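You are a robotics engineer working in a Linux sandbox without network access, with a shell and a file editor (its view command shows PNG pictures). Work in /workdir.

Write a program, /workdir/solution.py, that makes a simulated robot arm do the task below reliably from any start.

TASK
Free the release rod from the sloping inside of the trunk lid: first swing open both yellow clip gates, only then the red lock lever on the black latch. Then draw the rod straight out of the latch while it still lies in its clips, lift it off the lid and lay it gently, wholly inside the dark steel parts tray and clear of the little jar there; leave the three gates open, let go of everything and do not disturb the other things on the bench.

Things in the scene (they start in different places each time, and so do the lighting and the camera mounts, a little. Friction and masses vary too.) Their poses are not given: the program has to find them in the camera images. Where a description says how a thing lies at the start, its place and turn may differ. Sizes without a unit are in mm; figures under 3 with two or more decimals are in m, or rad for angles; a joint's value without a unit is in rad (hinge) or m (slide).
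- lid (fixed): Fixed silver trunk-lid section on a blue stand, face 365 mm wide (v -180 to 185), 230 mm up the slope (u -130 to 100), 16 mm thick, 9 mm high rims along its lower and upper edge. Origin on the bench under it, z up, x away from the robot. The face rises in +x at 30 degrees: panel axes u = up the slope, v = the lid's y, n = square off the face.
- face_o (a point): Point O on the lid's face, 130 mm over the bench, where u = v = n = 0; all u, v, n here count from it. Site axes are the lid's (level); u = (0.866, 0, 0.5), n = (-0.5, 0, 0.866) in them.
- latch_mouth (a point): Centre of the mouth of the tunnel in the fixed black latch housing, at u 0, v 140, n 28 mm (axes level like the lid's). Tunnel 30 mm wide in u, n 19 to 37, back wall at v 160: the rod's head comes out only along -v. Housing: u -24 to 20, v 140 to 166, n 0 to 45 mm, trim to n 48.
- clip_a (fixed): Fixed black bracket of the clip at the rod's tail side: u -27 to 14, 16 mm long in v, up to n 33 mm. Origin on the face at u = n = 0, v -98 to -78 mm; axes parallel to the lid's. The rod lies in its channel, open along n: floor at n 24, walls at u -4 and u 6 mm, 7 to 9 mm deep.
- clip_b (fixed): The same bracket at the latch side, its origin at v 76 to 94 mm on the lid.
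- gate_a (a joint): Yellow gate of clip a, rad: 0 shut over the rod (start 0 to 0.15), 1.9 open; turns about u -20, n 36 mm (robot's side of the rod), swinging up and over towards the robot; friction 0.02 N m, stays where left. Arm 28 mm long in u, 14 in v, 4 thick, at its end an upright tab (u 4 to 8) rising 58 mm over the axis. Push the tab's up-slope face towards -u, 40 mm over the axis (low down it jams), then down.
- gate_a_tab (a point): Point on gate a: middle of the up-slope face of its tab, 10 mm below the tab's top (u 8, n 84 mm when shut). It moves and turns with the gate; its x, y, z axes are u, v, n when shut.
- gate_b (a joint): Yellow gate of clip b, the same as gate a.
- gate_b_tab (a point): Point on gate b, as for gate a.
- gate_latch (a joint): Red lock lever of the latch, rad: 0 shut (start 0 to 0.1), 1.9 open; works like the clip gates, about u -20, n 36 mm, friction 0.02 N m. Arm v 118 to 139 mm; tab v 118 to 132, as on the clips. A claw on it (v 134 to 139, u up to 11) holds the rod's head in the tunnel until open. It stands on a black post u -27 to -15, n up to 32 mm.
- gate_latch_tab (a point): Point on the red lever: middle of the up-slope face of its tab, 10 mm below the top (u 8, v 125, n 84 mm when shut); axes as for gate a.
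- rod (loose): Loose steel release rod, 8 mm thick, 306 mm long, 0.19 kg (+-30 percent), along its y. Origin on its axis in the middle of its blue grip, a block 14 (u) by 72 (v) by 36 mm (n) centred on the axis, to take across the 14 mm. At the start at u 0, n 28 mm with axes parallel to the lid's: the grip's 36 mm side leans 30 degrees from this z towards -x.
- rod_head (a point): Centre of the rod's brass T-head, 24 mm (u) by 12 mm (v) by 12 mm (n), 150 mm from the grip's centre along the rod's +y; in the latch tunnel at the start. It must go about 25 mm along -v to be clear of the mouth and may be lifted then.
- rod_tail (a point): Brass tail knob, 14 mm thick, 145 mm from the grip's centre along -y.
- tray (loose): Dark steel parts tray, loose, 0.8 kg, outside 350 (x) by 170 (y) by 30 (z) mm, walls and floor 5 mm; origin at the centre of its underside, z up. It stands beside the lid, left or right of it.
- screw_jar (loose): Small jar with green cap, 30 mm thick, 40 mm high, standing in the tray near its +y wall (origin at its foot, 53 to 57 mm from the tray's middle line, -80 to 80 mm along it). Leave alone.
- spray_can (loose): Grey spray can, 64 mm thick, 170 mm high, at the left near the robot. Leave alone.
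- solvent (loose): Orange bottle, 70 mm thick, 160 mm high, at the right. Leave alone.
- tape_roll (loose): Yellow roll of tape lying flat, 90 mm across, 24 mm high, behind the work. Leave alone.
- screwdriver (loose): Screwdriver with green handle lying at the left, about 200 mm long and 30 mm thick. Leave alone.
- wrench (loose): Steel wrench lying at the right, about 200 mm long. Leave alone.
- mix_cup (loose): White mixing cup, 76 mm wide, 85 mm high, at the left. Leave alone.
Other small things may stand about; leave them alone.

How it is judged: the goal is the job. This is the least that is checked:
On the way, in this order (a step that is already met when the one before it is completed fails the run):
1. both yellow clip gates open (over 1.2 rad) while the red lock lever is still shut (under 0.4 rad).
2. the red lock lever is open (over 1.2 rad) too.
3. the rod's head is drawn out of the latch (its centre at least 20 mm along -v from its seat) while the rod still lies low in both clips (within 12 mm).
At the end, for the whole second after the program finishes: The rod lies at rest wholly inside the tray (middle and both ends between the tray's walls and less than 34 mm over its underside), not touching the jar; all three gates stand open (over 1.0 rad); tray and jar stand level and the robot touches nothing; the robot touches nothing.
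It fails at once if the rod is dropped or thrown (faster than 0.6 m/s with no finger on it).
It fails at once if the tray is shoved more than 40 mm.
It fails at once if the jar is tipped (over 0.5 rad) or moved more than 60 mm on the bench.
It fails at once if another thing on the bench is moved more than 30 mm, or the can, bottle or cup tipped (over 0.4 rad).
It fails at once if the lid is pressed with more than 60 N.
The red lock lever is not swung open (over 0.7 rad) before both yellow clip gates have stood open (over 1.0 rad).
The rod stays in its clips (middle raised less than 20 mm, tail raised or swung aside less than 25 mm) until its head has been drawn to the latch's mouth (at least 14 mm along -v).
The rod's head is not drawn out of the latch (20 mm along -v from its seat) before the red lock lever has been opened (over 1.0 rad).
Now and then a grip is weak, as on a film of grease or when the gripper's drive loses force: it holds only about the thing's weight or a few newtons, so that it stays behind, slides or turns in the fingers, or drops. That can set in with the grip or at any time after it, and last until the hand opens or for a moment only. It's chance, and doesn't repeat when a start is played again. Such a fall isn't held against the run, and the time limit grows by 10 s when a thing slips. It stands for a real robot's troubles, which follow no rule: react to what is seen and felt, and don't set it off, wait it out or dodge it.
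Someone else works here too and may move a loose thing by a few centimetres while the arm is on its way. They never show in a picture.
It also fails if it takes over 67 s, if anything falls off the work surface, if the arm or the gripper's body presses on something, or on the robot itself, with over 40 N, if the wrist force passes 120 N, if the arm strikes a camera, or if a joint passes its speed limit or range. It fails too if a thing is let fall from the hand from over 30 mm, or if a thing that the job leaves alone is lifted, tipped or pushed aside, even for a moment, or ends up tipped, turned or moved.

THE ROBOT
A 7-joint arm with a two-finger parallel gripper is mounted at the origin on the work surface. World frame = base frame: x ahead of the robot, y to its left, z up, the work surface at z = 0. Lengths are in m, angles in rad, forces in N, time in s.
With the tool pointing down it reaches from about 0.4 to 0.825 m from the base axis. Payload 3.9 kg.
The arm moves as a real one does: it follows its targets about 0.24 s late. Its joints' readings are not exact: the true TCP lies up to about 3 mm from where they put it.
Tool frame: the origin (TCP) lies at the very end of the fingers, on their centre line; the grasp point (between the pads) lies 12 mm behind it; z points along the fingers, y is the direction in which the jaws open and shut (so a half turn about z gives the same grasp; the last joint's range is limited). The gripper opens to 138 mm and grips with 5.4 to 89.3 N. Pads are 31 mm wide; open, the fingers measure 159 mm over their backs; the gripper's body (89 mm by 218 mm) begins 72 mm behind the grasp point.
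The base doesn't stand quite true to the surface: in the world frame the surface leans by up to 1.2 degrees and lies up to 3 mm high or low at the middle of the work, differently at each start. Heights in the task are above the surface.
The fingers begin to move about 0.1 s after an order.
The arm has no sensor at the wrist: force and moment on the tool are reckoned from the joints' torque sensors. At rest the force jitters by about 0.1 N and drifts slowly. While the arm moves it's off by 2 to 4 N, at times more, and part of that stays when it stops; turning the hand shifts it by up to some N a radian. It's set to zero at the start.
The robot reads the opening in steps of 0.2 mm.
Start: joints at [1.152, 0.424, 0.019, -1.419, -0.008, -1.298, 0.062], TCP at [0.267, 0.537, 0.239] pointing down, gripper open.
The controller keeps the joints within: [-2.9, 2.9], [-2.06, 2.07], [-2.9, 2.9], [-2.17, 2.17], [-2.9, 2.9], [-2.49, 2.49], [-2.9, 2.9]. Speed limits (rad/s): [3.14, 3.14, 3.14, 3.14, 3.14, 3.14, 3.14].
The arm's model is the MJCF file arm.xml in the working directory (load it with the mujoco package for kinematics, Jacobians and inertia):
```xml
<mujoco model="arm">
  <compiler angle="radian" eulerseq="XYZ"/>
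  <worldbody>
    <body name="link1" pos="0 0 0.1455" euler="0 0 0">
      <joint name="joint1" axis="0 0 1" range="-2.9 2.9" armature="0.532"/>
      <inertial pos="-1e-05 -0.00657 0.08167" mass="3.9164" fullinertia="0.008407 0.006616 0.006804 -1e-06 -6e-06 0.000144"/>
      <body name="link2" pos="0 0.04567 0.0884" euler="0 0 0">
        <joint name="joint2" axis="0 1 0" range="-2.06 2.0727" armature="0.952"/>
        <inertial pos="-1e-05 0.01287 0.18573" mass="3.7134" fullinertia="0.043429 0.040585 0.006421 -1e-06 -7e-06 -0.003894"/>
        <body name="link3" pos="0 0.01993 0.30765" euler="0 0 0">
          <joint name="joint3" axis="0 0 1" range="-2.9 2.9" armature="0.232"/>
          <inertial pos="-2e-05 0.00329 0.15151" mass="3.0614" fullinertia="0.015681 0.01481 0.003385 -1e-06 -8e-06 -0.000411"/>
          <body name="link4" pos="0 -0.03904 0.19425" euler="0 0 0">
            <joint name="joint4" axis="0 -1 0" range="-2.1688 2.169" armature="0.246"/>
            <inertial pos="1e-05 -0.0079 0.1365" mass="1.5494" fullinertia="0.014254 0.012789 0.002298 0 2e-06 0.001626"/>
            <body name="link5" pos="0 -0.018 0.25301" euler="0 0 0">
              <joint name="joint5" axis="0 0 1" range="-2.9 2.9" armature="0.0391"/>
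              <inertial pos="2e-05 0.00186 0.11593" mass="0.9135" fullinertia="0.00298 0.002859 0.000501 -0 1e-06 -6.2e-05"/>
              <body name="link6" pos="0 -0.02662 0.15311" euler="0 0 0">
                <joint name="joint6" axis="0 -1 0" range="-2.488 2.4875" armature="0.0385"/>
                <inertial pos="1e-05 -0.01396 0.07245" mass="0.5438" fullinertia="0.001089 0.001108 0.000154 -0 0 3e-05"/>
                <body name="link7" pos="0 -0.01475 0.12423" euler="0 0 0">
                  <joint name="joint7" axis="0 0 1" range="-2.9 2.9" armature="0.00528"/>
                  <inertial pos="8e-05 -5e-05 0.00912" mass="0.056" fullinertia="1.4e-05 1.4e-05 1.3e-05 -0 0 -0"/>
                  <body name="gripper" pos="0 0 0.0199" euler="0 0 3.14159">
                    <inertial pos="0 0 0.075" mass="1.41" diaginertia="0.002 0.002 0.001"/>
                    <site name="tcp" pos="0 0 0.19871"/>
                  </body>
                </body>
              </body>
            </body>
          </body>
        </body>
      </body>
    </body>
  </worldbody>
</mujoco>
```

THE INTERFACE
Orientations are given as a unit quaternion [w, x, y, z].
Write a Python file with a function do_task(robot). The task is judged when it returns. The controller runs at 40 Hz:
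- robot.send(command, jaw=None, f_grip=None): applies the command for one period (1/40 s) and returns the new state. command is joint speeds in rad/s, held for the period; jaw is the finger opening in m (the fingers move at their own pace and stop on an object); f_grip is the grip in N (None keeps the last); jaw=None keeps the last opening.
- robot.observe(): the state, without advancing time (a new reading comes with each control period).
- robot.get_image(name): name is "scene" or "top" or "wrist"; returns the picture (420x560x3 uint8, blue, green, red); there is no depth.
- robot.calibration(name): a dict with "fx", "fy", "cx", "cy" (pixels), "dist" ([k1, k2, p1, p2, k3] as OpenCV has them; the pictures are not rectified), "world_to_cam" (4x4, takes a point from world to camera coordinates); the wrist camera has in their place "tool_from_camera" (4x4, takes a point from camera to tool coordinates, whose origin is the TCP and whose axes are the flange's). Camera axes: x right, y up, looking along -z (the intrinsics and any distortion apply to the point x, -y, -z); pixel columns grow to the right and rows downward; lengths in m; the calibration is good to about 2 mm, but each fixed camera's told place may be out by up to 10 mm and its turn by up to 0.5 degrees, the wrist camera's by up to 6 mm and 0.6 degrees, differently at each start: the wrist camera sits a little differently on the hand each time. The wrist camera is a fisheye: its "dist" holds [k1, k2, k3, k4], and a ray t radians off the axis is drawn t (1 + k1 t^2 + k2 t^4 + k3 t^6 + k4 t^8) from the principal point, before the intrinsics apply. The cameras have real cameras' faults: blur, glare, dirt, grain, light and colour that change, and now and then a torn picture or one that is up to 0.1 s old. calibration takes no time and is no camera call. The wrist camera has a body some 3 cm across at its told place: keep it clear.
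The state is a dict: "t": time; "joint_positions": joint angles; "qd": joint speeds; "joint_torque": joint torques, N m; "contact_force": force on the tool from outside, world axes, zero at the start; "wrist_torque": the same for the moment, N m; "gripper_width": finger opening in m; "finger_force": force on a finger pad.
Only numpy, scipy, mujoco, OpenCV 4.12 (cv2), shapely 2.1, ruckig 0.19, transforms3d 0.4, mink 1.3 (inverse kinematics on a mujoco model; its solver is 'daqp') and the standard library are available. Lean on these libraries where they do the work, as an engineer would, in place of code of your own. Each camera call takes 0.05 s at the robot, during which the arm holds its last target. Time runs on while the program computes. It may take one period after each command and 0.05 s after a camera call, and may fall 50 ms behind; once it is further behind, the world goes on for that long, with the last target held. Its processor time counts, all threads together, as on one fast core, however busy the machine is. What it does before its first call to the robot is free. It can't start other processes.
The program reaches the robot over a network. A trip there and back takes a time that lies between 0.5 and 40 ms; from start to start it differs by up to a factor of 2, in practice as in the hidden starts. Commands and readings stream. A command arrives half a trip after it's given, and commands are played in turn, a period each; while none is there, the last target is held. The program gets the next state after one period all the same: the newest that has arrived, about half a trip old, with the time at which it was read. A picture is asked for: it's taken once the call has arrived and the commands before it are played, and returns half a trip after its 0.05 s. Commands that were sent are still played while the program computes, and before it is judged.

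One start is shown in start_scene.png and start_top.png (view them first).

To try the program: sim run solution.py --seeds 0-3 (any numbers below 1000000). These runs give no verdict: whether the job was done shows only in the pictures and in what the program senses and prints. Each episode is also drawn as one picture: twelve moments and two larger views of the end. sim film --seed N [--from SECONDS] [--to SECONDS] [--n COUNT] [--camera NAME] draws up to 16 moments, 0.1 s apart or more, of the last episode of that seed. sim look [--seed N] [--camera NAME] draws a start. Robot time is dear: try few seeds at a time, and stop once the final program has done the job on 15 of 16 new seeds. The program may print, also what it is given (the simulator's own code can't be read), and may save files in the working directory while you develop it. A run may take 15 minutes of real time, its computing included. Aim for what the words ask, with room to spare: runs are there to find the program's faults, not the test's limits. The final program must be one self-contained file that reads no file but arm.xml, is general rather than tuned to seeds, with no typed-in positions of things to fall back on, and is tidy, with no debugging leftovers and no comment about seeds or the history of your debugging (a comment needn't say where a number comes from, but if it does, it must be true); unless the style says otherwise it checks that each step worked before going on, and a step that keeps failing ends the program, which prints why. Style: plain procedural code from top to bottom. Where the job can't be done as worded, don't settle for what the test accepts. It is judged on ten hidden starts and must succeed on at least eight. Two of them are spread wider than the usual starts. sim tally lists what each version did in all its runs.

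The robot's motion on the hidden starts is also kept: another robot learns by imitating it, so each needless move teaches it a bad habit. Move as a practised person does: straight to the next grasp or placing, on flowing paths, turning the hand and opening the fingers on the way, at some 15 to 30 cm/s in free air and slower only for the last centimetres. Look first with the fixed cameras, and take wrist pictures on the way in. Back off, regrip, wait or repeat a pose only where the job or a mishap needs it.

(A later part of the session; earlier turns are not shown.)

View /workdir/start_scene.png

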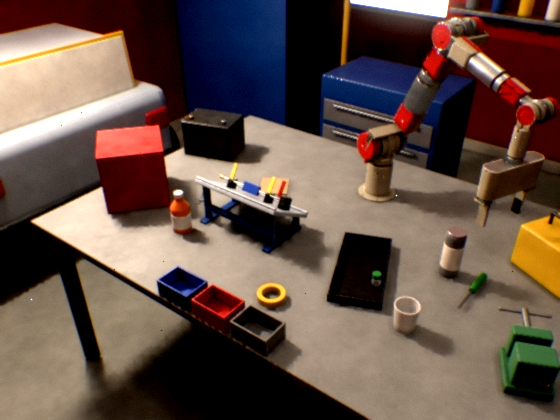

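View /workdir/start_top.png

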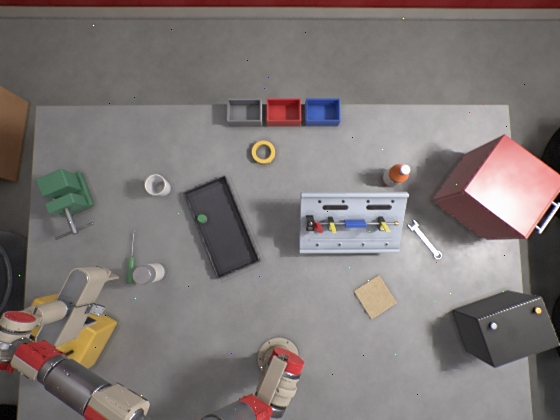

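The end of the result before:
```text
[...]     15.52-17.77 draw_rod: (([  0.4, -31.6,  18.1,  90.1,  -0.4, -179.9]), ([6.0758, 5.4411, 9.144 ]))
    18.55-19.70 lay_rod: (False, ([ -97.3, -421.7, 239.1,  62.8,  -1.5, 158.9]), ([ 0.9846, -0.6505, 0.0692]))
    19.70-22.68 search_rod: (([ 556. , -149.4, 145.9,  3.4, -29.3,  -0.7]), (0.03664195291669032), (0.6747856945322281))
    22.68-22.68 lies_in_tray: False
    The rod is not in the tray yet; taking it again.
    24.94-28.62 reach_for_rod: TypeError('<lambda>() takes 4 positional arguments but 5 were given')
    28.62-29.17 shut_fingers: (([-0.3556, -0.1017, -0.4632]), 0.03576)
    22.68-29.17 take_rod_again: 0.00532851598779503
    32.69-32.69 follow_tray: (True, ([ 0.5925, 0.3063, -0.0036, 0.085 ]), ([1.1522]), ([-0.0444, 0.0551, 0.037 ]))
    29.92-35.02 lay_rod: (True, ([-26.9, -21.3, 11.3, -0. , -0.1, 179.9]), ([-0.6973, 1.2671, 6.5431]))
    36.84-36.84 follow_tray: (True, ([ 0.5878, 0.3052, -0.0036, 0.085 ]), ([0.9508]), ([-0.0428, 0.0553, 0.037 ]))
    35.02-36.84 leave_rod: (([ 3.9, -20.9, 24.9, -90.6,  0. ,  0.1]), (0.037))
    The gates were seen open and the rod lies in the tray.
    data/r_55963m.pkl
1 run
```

```bash
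cd /workdir && sed -i 's/lambda \([a-z_]*\), *\([a-z_]*\), *\([a-z_]*\), *\([a-z_]*\)\(.*reach\)/&/' rec_tail.py; grep -n reach_for rec_tail.py; ls -t pics | head -3; sim run solution.py --seeds 300-307
```

```text
40:_trace('reach_for_rod', lambda r, arm, g, h: (r, _p(inverse(g) @ tool_now(arm))))
film_48_201.png
film_47_201.png
film_47_200.png
seed 300: ran (26.77 s, 0.17 s of it while the program computed)
  peaks (forces smoothed over 0.04 s; joint_speed as a share of its limit): {'wrist_N': 15.09, 'joint_speed': 0.39}
  printed:
    The rod has stayed behind or the grip is weak; gripping it again.
    The gates were seen open and the rod lies in the tray.
seed 301: ran (24.7 s, 0.23 s of it while the program computed)
  peaks (forces smoothed over 0.04 s; joint_speed as a share of its limit): {'wrist_N': 14.7, 'joint_speed': 0.32}
  printed:
    The gates were seen open and the rod lies in the tray.
seed 302: ran (24.76 s, 0.18 s of it while the program computed)
  peaks (forces smoothed over 0.04 s; joint_speed as a share of its limit): {'wrist_N': 12.58, 'joint_speed': 0.29}
  printed:
    The gates were seen open and the rod lies in the tray.
seed 303: ran (24.4 s, 0.17 s of it while the program computed)
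  peaks (forces smoothed over 0.04 s; joint_speed as a share of its limit): {'wrist_N': 15.74, 'joint_speed': 0.43}
  printed:
    The gates were seen open and the rod lies in the tray.
seed 304: ran (29.42 s, 0.16 s of it while the program computed)
  peaks (forces smoothed over 0.04 s; joint_speed as a share of its limit): {'wrist_N': 14.95, 'joint_speed': 0.56}
  printed:
    The rod has stayed behind or the grip is weak; gripping it again.
    The gates were seen open and the rod lies in the tray.
seed 305: ran (24.85 s, 0.15 s of it while the program computed)
  peaks (forces smoothed over 0.04 s; joint_speed as a share of its limit): {'wrist_N': 16.14, 'joint_speed': 0.32}
  printed:
    The gates were seen open and the rod lies in the tray.
seed 306: ran (25.1 s, 0.28 s of it while the program computed)
  peaks (forces smoothed over 0.04 s; joint_speed as a share of its limit): {'wrist_N': 10.27, 'joint_speed': 0.28}
  printed:
    The gates were seen open and the rod lies in the tray.
seed 307: ran (26.57 s, 0.23 s of it while the program computed)
  peaks (forces smoothed over 0.04 s; joint_speed as a share of its limit): {'wrist_N': 11.44, 'joint_speed': 0.6}
  printed:
    The gates were seen open and the rod lies in the tray.
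seed 300 drawn, picture: /workdir/pics/film_56_300.png
seed 301 drawn, picture: /workdir/pics/film_56_301.png
seed 302 drawn, picture: /workdir/pics/film_56_302.png
seed 303 drawn, picture: /workdir/pics/film_56_303.png
seed 304 drawn, picture: /workdir/pics/film_56_304.png
seed 305 drawn, picture: /workdir/pics/film_56_305.png
seed 306 drawn, picture: /workdir/pics/film_56_306.png
seed 307 drawn, picture: /workdir/pics/film_56_307.png
8 run
```

View /workdir/pics/film_56_304.png

```bash
cd /workdir && sed -i "s/lambda r, arm, g, h: (r, _p(inverse(g)/lambda r, arm, g, h, k: (r, _p(inverse(g)/" rec_tail.py; sim film --seed 304 --from 15 --to 22.5 --n 16 --camera wrist; sim film --seed 300 --from 14.5 --to 19.5 --n 16 --camera wrist
```

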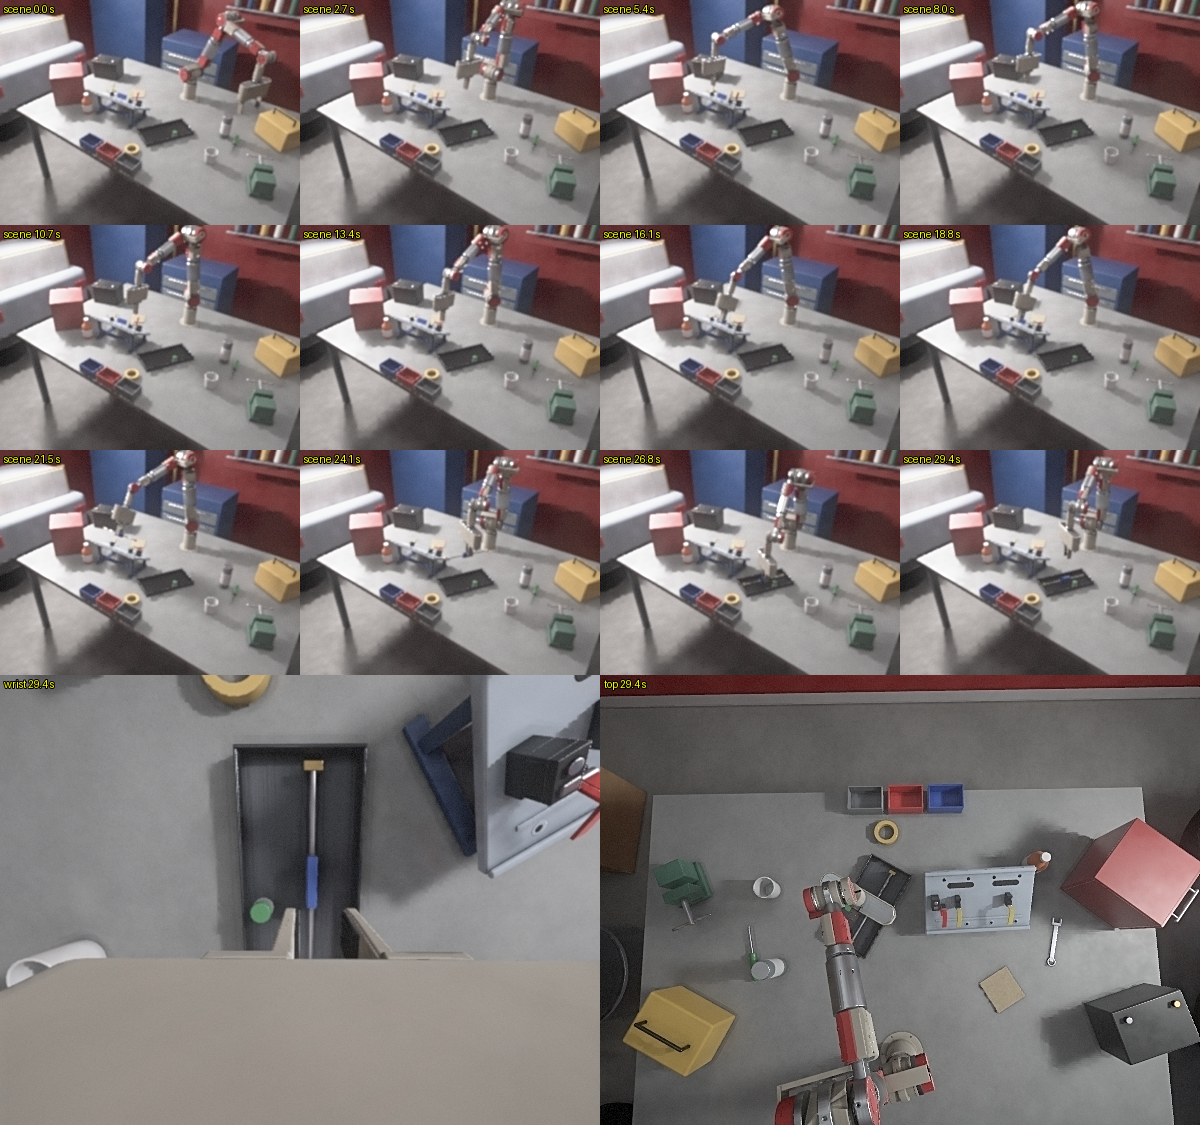

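```text
picture: /workdir/pics/part_3_304.png
picture: /workdir/pics/part_4_300.png
```

View /workdir/pics/part_3_304.png

View /workdir/pics/part_4_300.png

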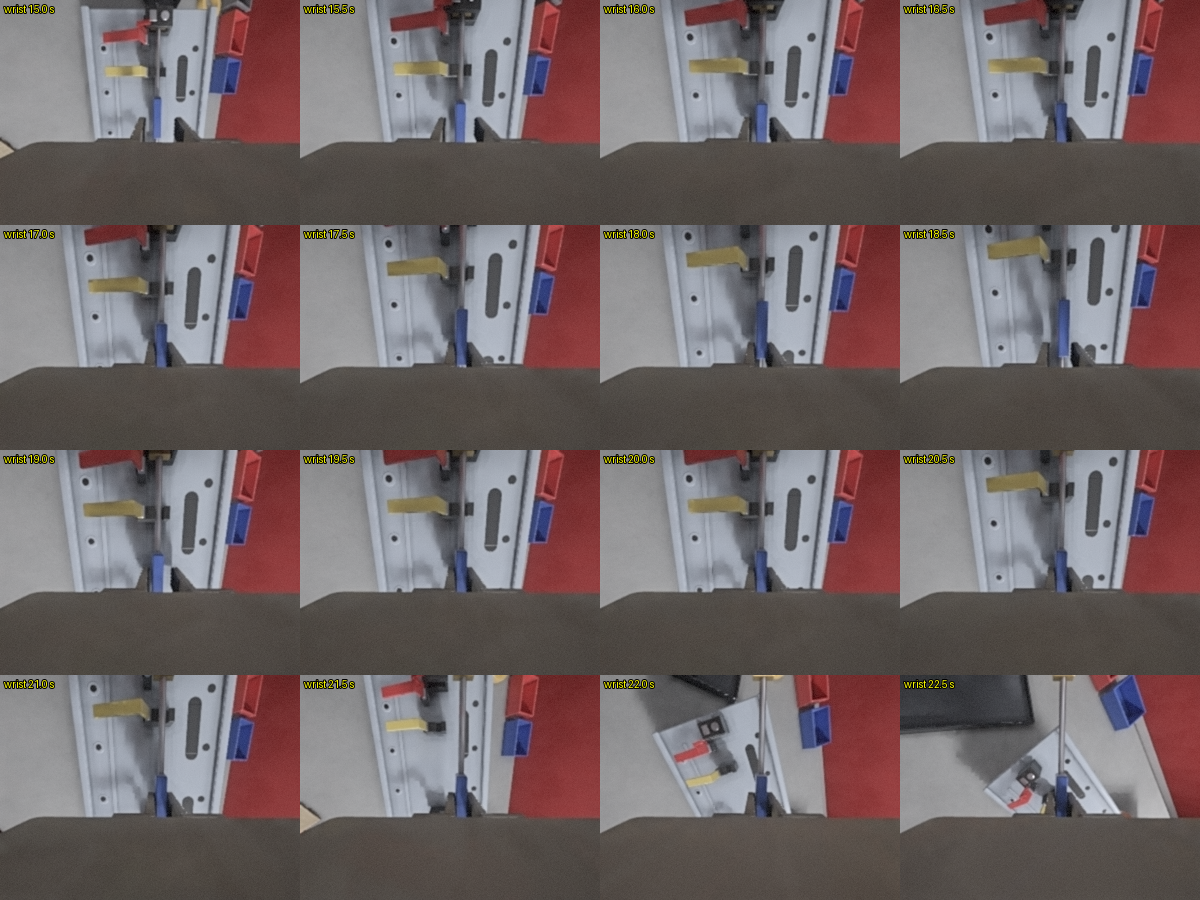

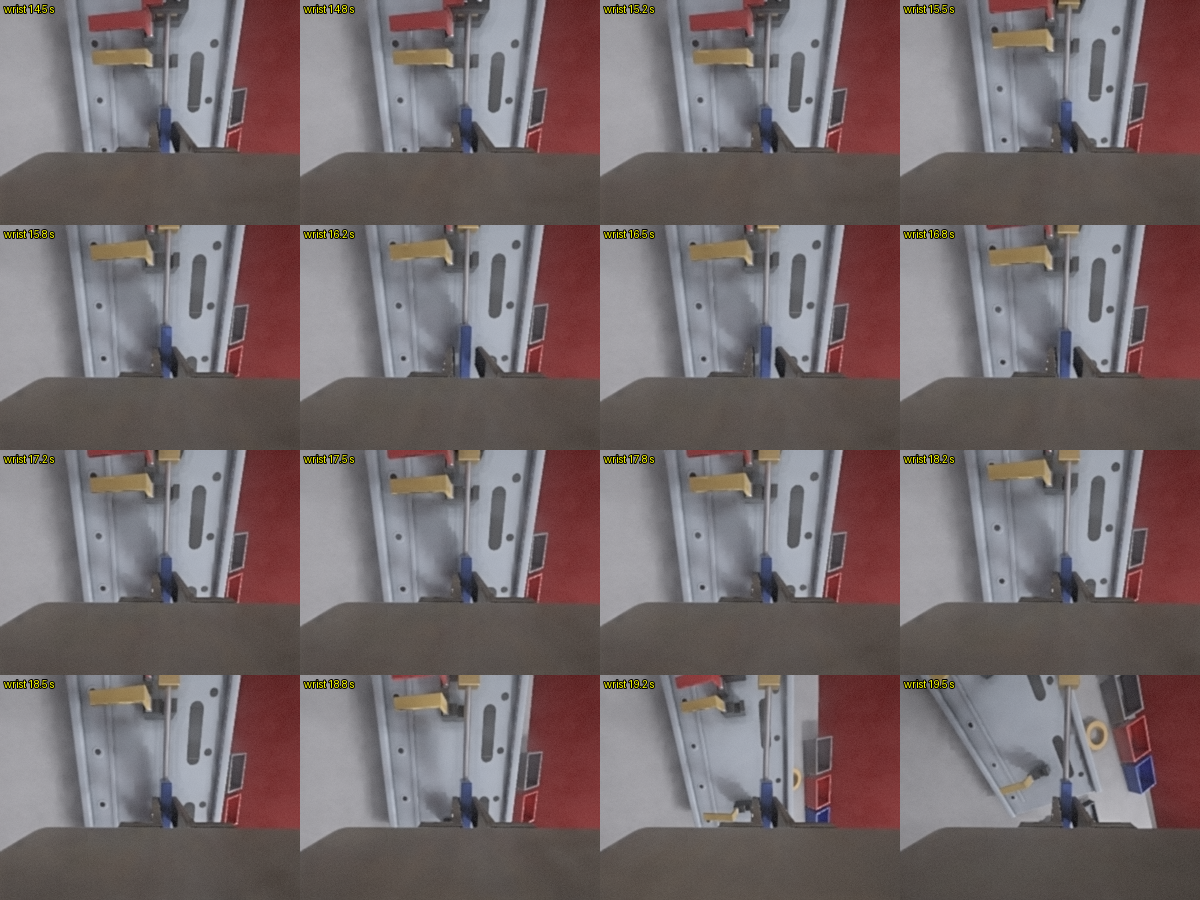

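```bash
cd /workdir && sim run solution.py --seeds 308-315 | grep -v -E 'drawn, pic|printed' | sed 's/(forces.*limit)//'; python - <<'E'
import cv2,glob,os,numpy as np
for name,r in (('e1',range(300,308)),('e2',range(308,316))):
    t=[]
    for s in r:
        f=max(glob.glob(f'pics/film_*_{s}.png'),key=os.path.getmtime); im=cv2.imread(f)[675:]
        a=np.hstack([im[:300,100:500],im[100:400,700:1100]]).copy(); cv2.putText(a,str(s),(5,25),0,.8,(0,255,255),2); t.append(a)
    cv2.imwrite(name+'.png',np.vstack([np.hstack(t[i:i+2]) for i in range(0,8,2)]))
E
sim tally | tail -3
```

View /workdir/e1.png

View /workdir/e2.png

```text
seed 308: ran (23.98 s, 0.17 s of it while the program computed)
  peaks : {'wrist_N': 14.96, 'joint_speed': 0.39}
    The gates were seen open and the rod lies in the tray.
seed 309: ran (26.42 s, 0.17 s of it while the program computed)
  peaks : {'wrist_N': 14.42, 'joint_speed': 0.54}
    The gates were seen open and the rod lies in the tray.
seed 310: ran (26.22 s, 0.23 s of it while the program computed)
  peaks : {'wrist_N': 21.9, 'joint_speed': 0.56}
    The gates were seen open and the rod lies in the tray.
seed 311: ran (26.11 s, 0.17 s of it while the program computed)
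  peaks : {'wrist_N': 14.26, 'joint_speed': 0.51}
    The gates were seen open and the rod lies in the tray.
seed 312: ran (26.58 s, 0.12 s of it while the program computed)
  peaks : {'wrist_N': 15.83, 'joint_speed': 0.56}
    The gates were seen open and the rod lies in the tray.
seed 313: ran (26.68 s, 0.12 s of it while the program computed)
  peaks : {'wrist_N': 11.08, 'joint_speed': 0.57}
    The gates were seen open and the rod lies in the tray.
seed 314: ran (26.87 s, 0.16 s of it while the program computed)
  peaks : {'wrist_N': 13.41, 'joint_speed': 0.39}
    The rod has stayed behind or the grip is weak; gripping it again.
    The gates were seen open and the rod lies in the tray.
seed 315: ran (25.72 s, 0.11 s of it while the program computed)
  peaks : {'wrist_N': 11.75, 'joint_speed': 0.6}
    The gates were seen open and the rod lies in the tray.
8 run
version 12, dev.py: 2 runs, on seeds 200-201; peak wrist force 81 N, highest fall 61 mm, largest shift of a thing to be left alone 0 mm
version 13, dev.py: 1 runs, on seeds 201; peak wrist force 27 N, highest fall 61 mm, largest shift of a thing to be left alone 0 mm
version 14, solution.py as it stands: 16 runs, on seeds 300-315; peak wrist force 22 N, highest fall 0 mm, largest shift of a thing to be left alone 0 mm
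```

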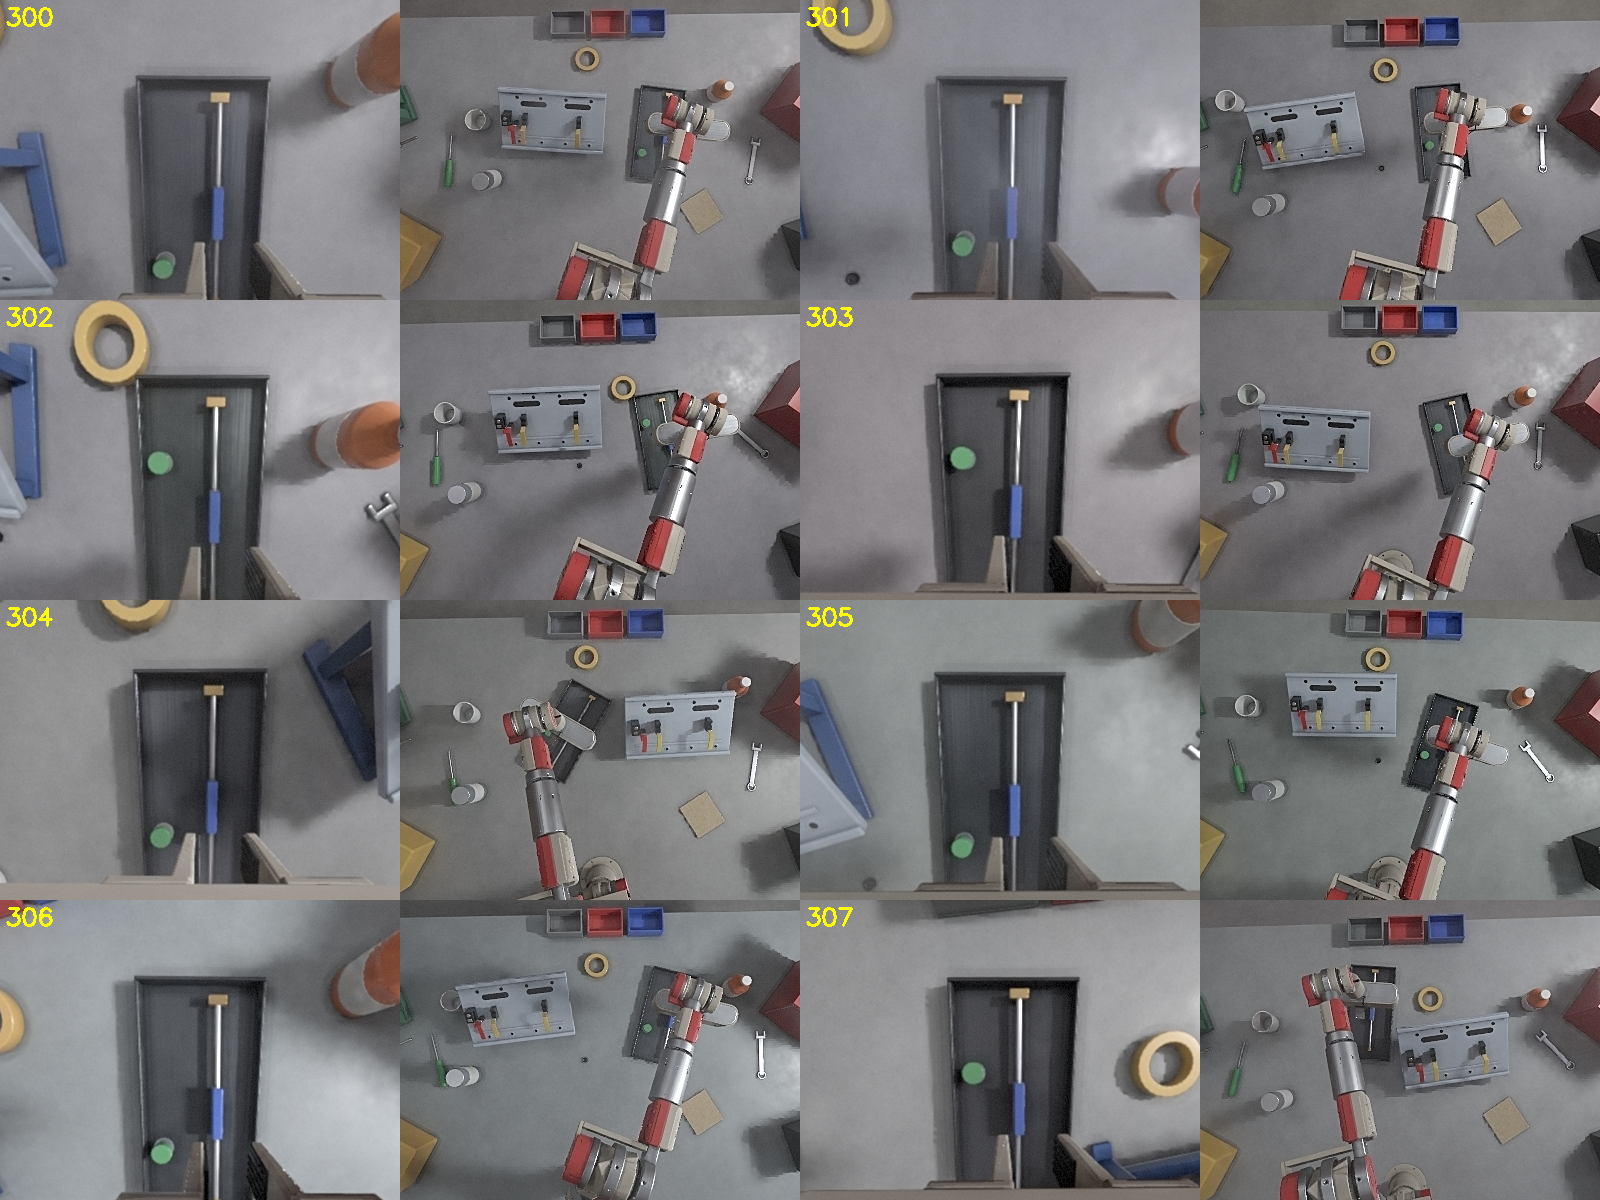

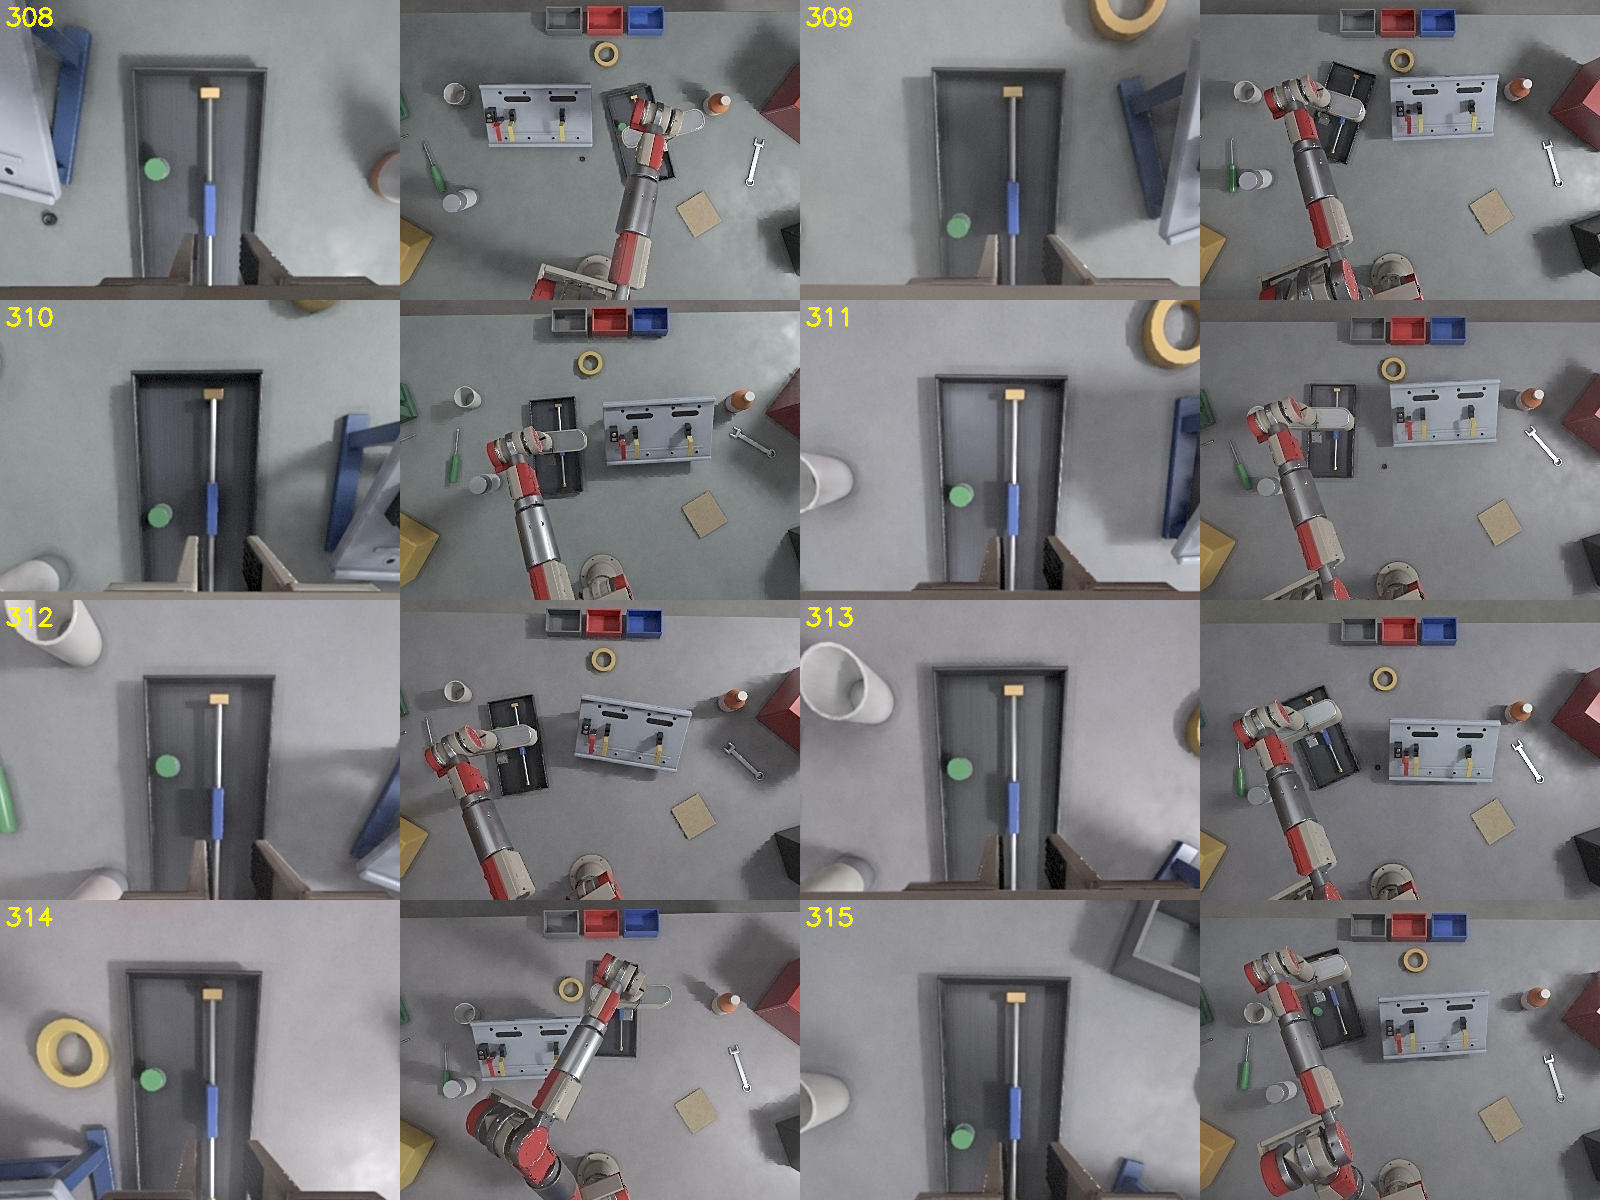

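```bash
cd /workdir && f=$(sim film --seed 314 --from 14 --to 19.5 --n 16 --camera wrist | awk '{print $2}'); cp $f m.png; grep -n -i -E 'seed|debug|todo|open\(' solution.py; sim tally | tail -1
```

View /workdir/m.png

```text
514:def gate_is_open(view, lid, index):
790:            if gate_is_open(view, lid, index):
796:            if gate_is_open(view, lid, index):
version 14, solution.py as it stands: 16 runs, on seeds 300-315; peak wrist force 22 N, highest fall 0 mm, largest shift of a thing to be left alone 0 mm
```

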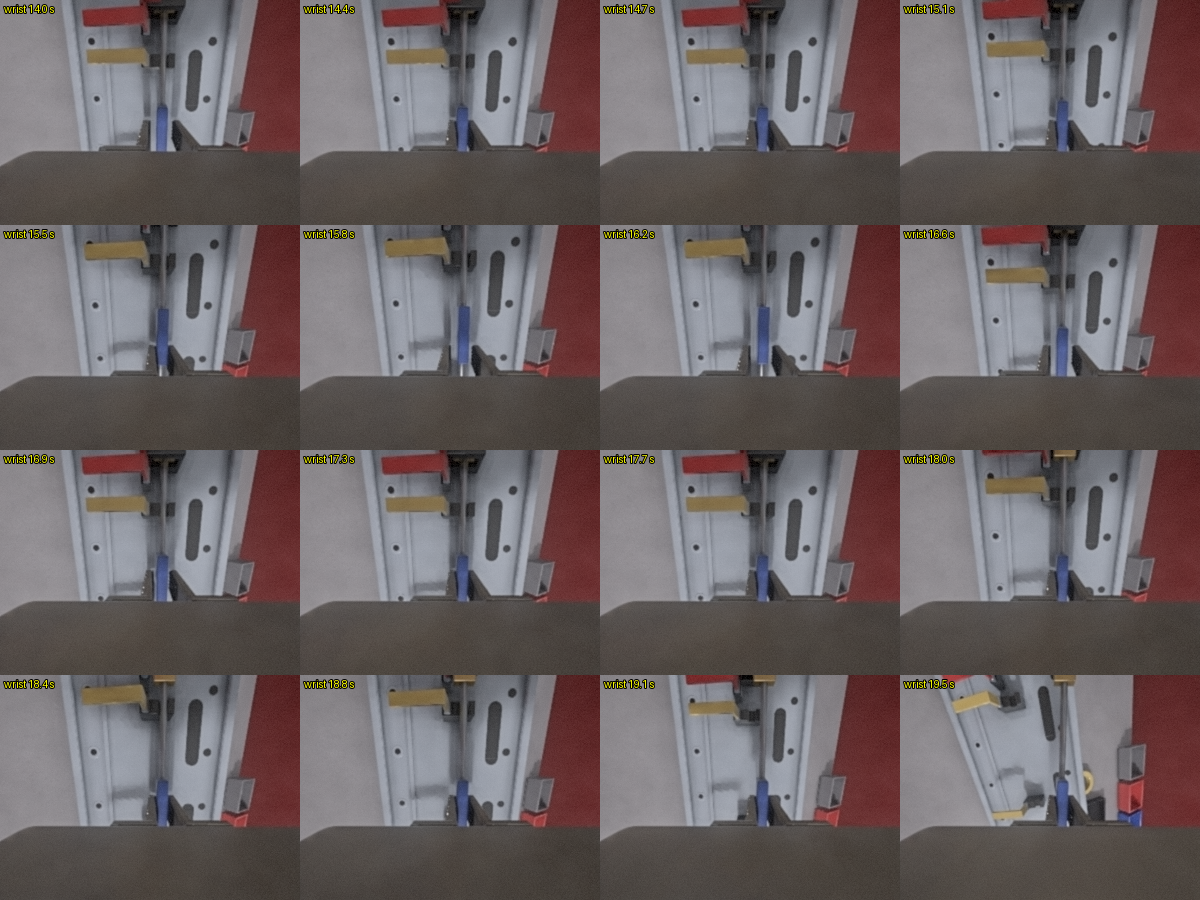

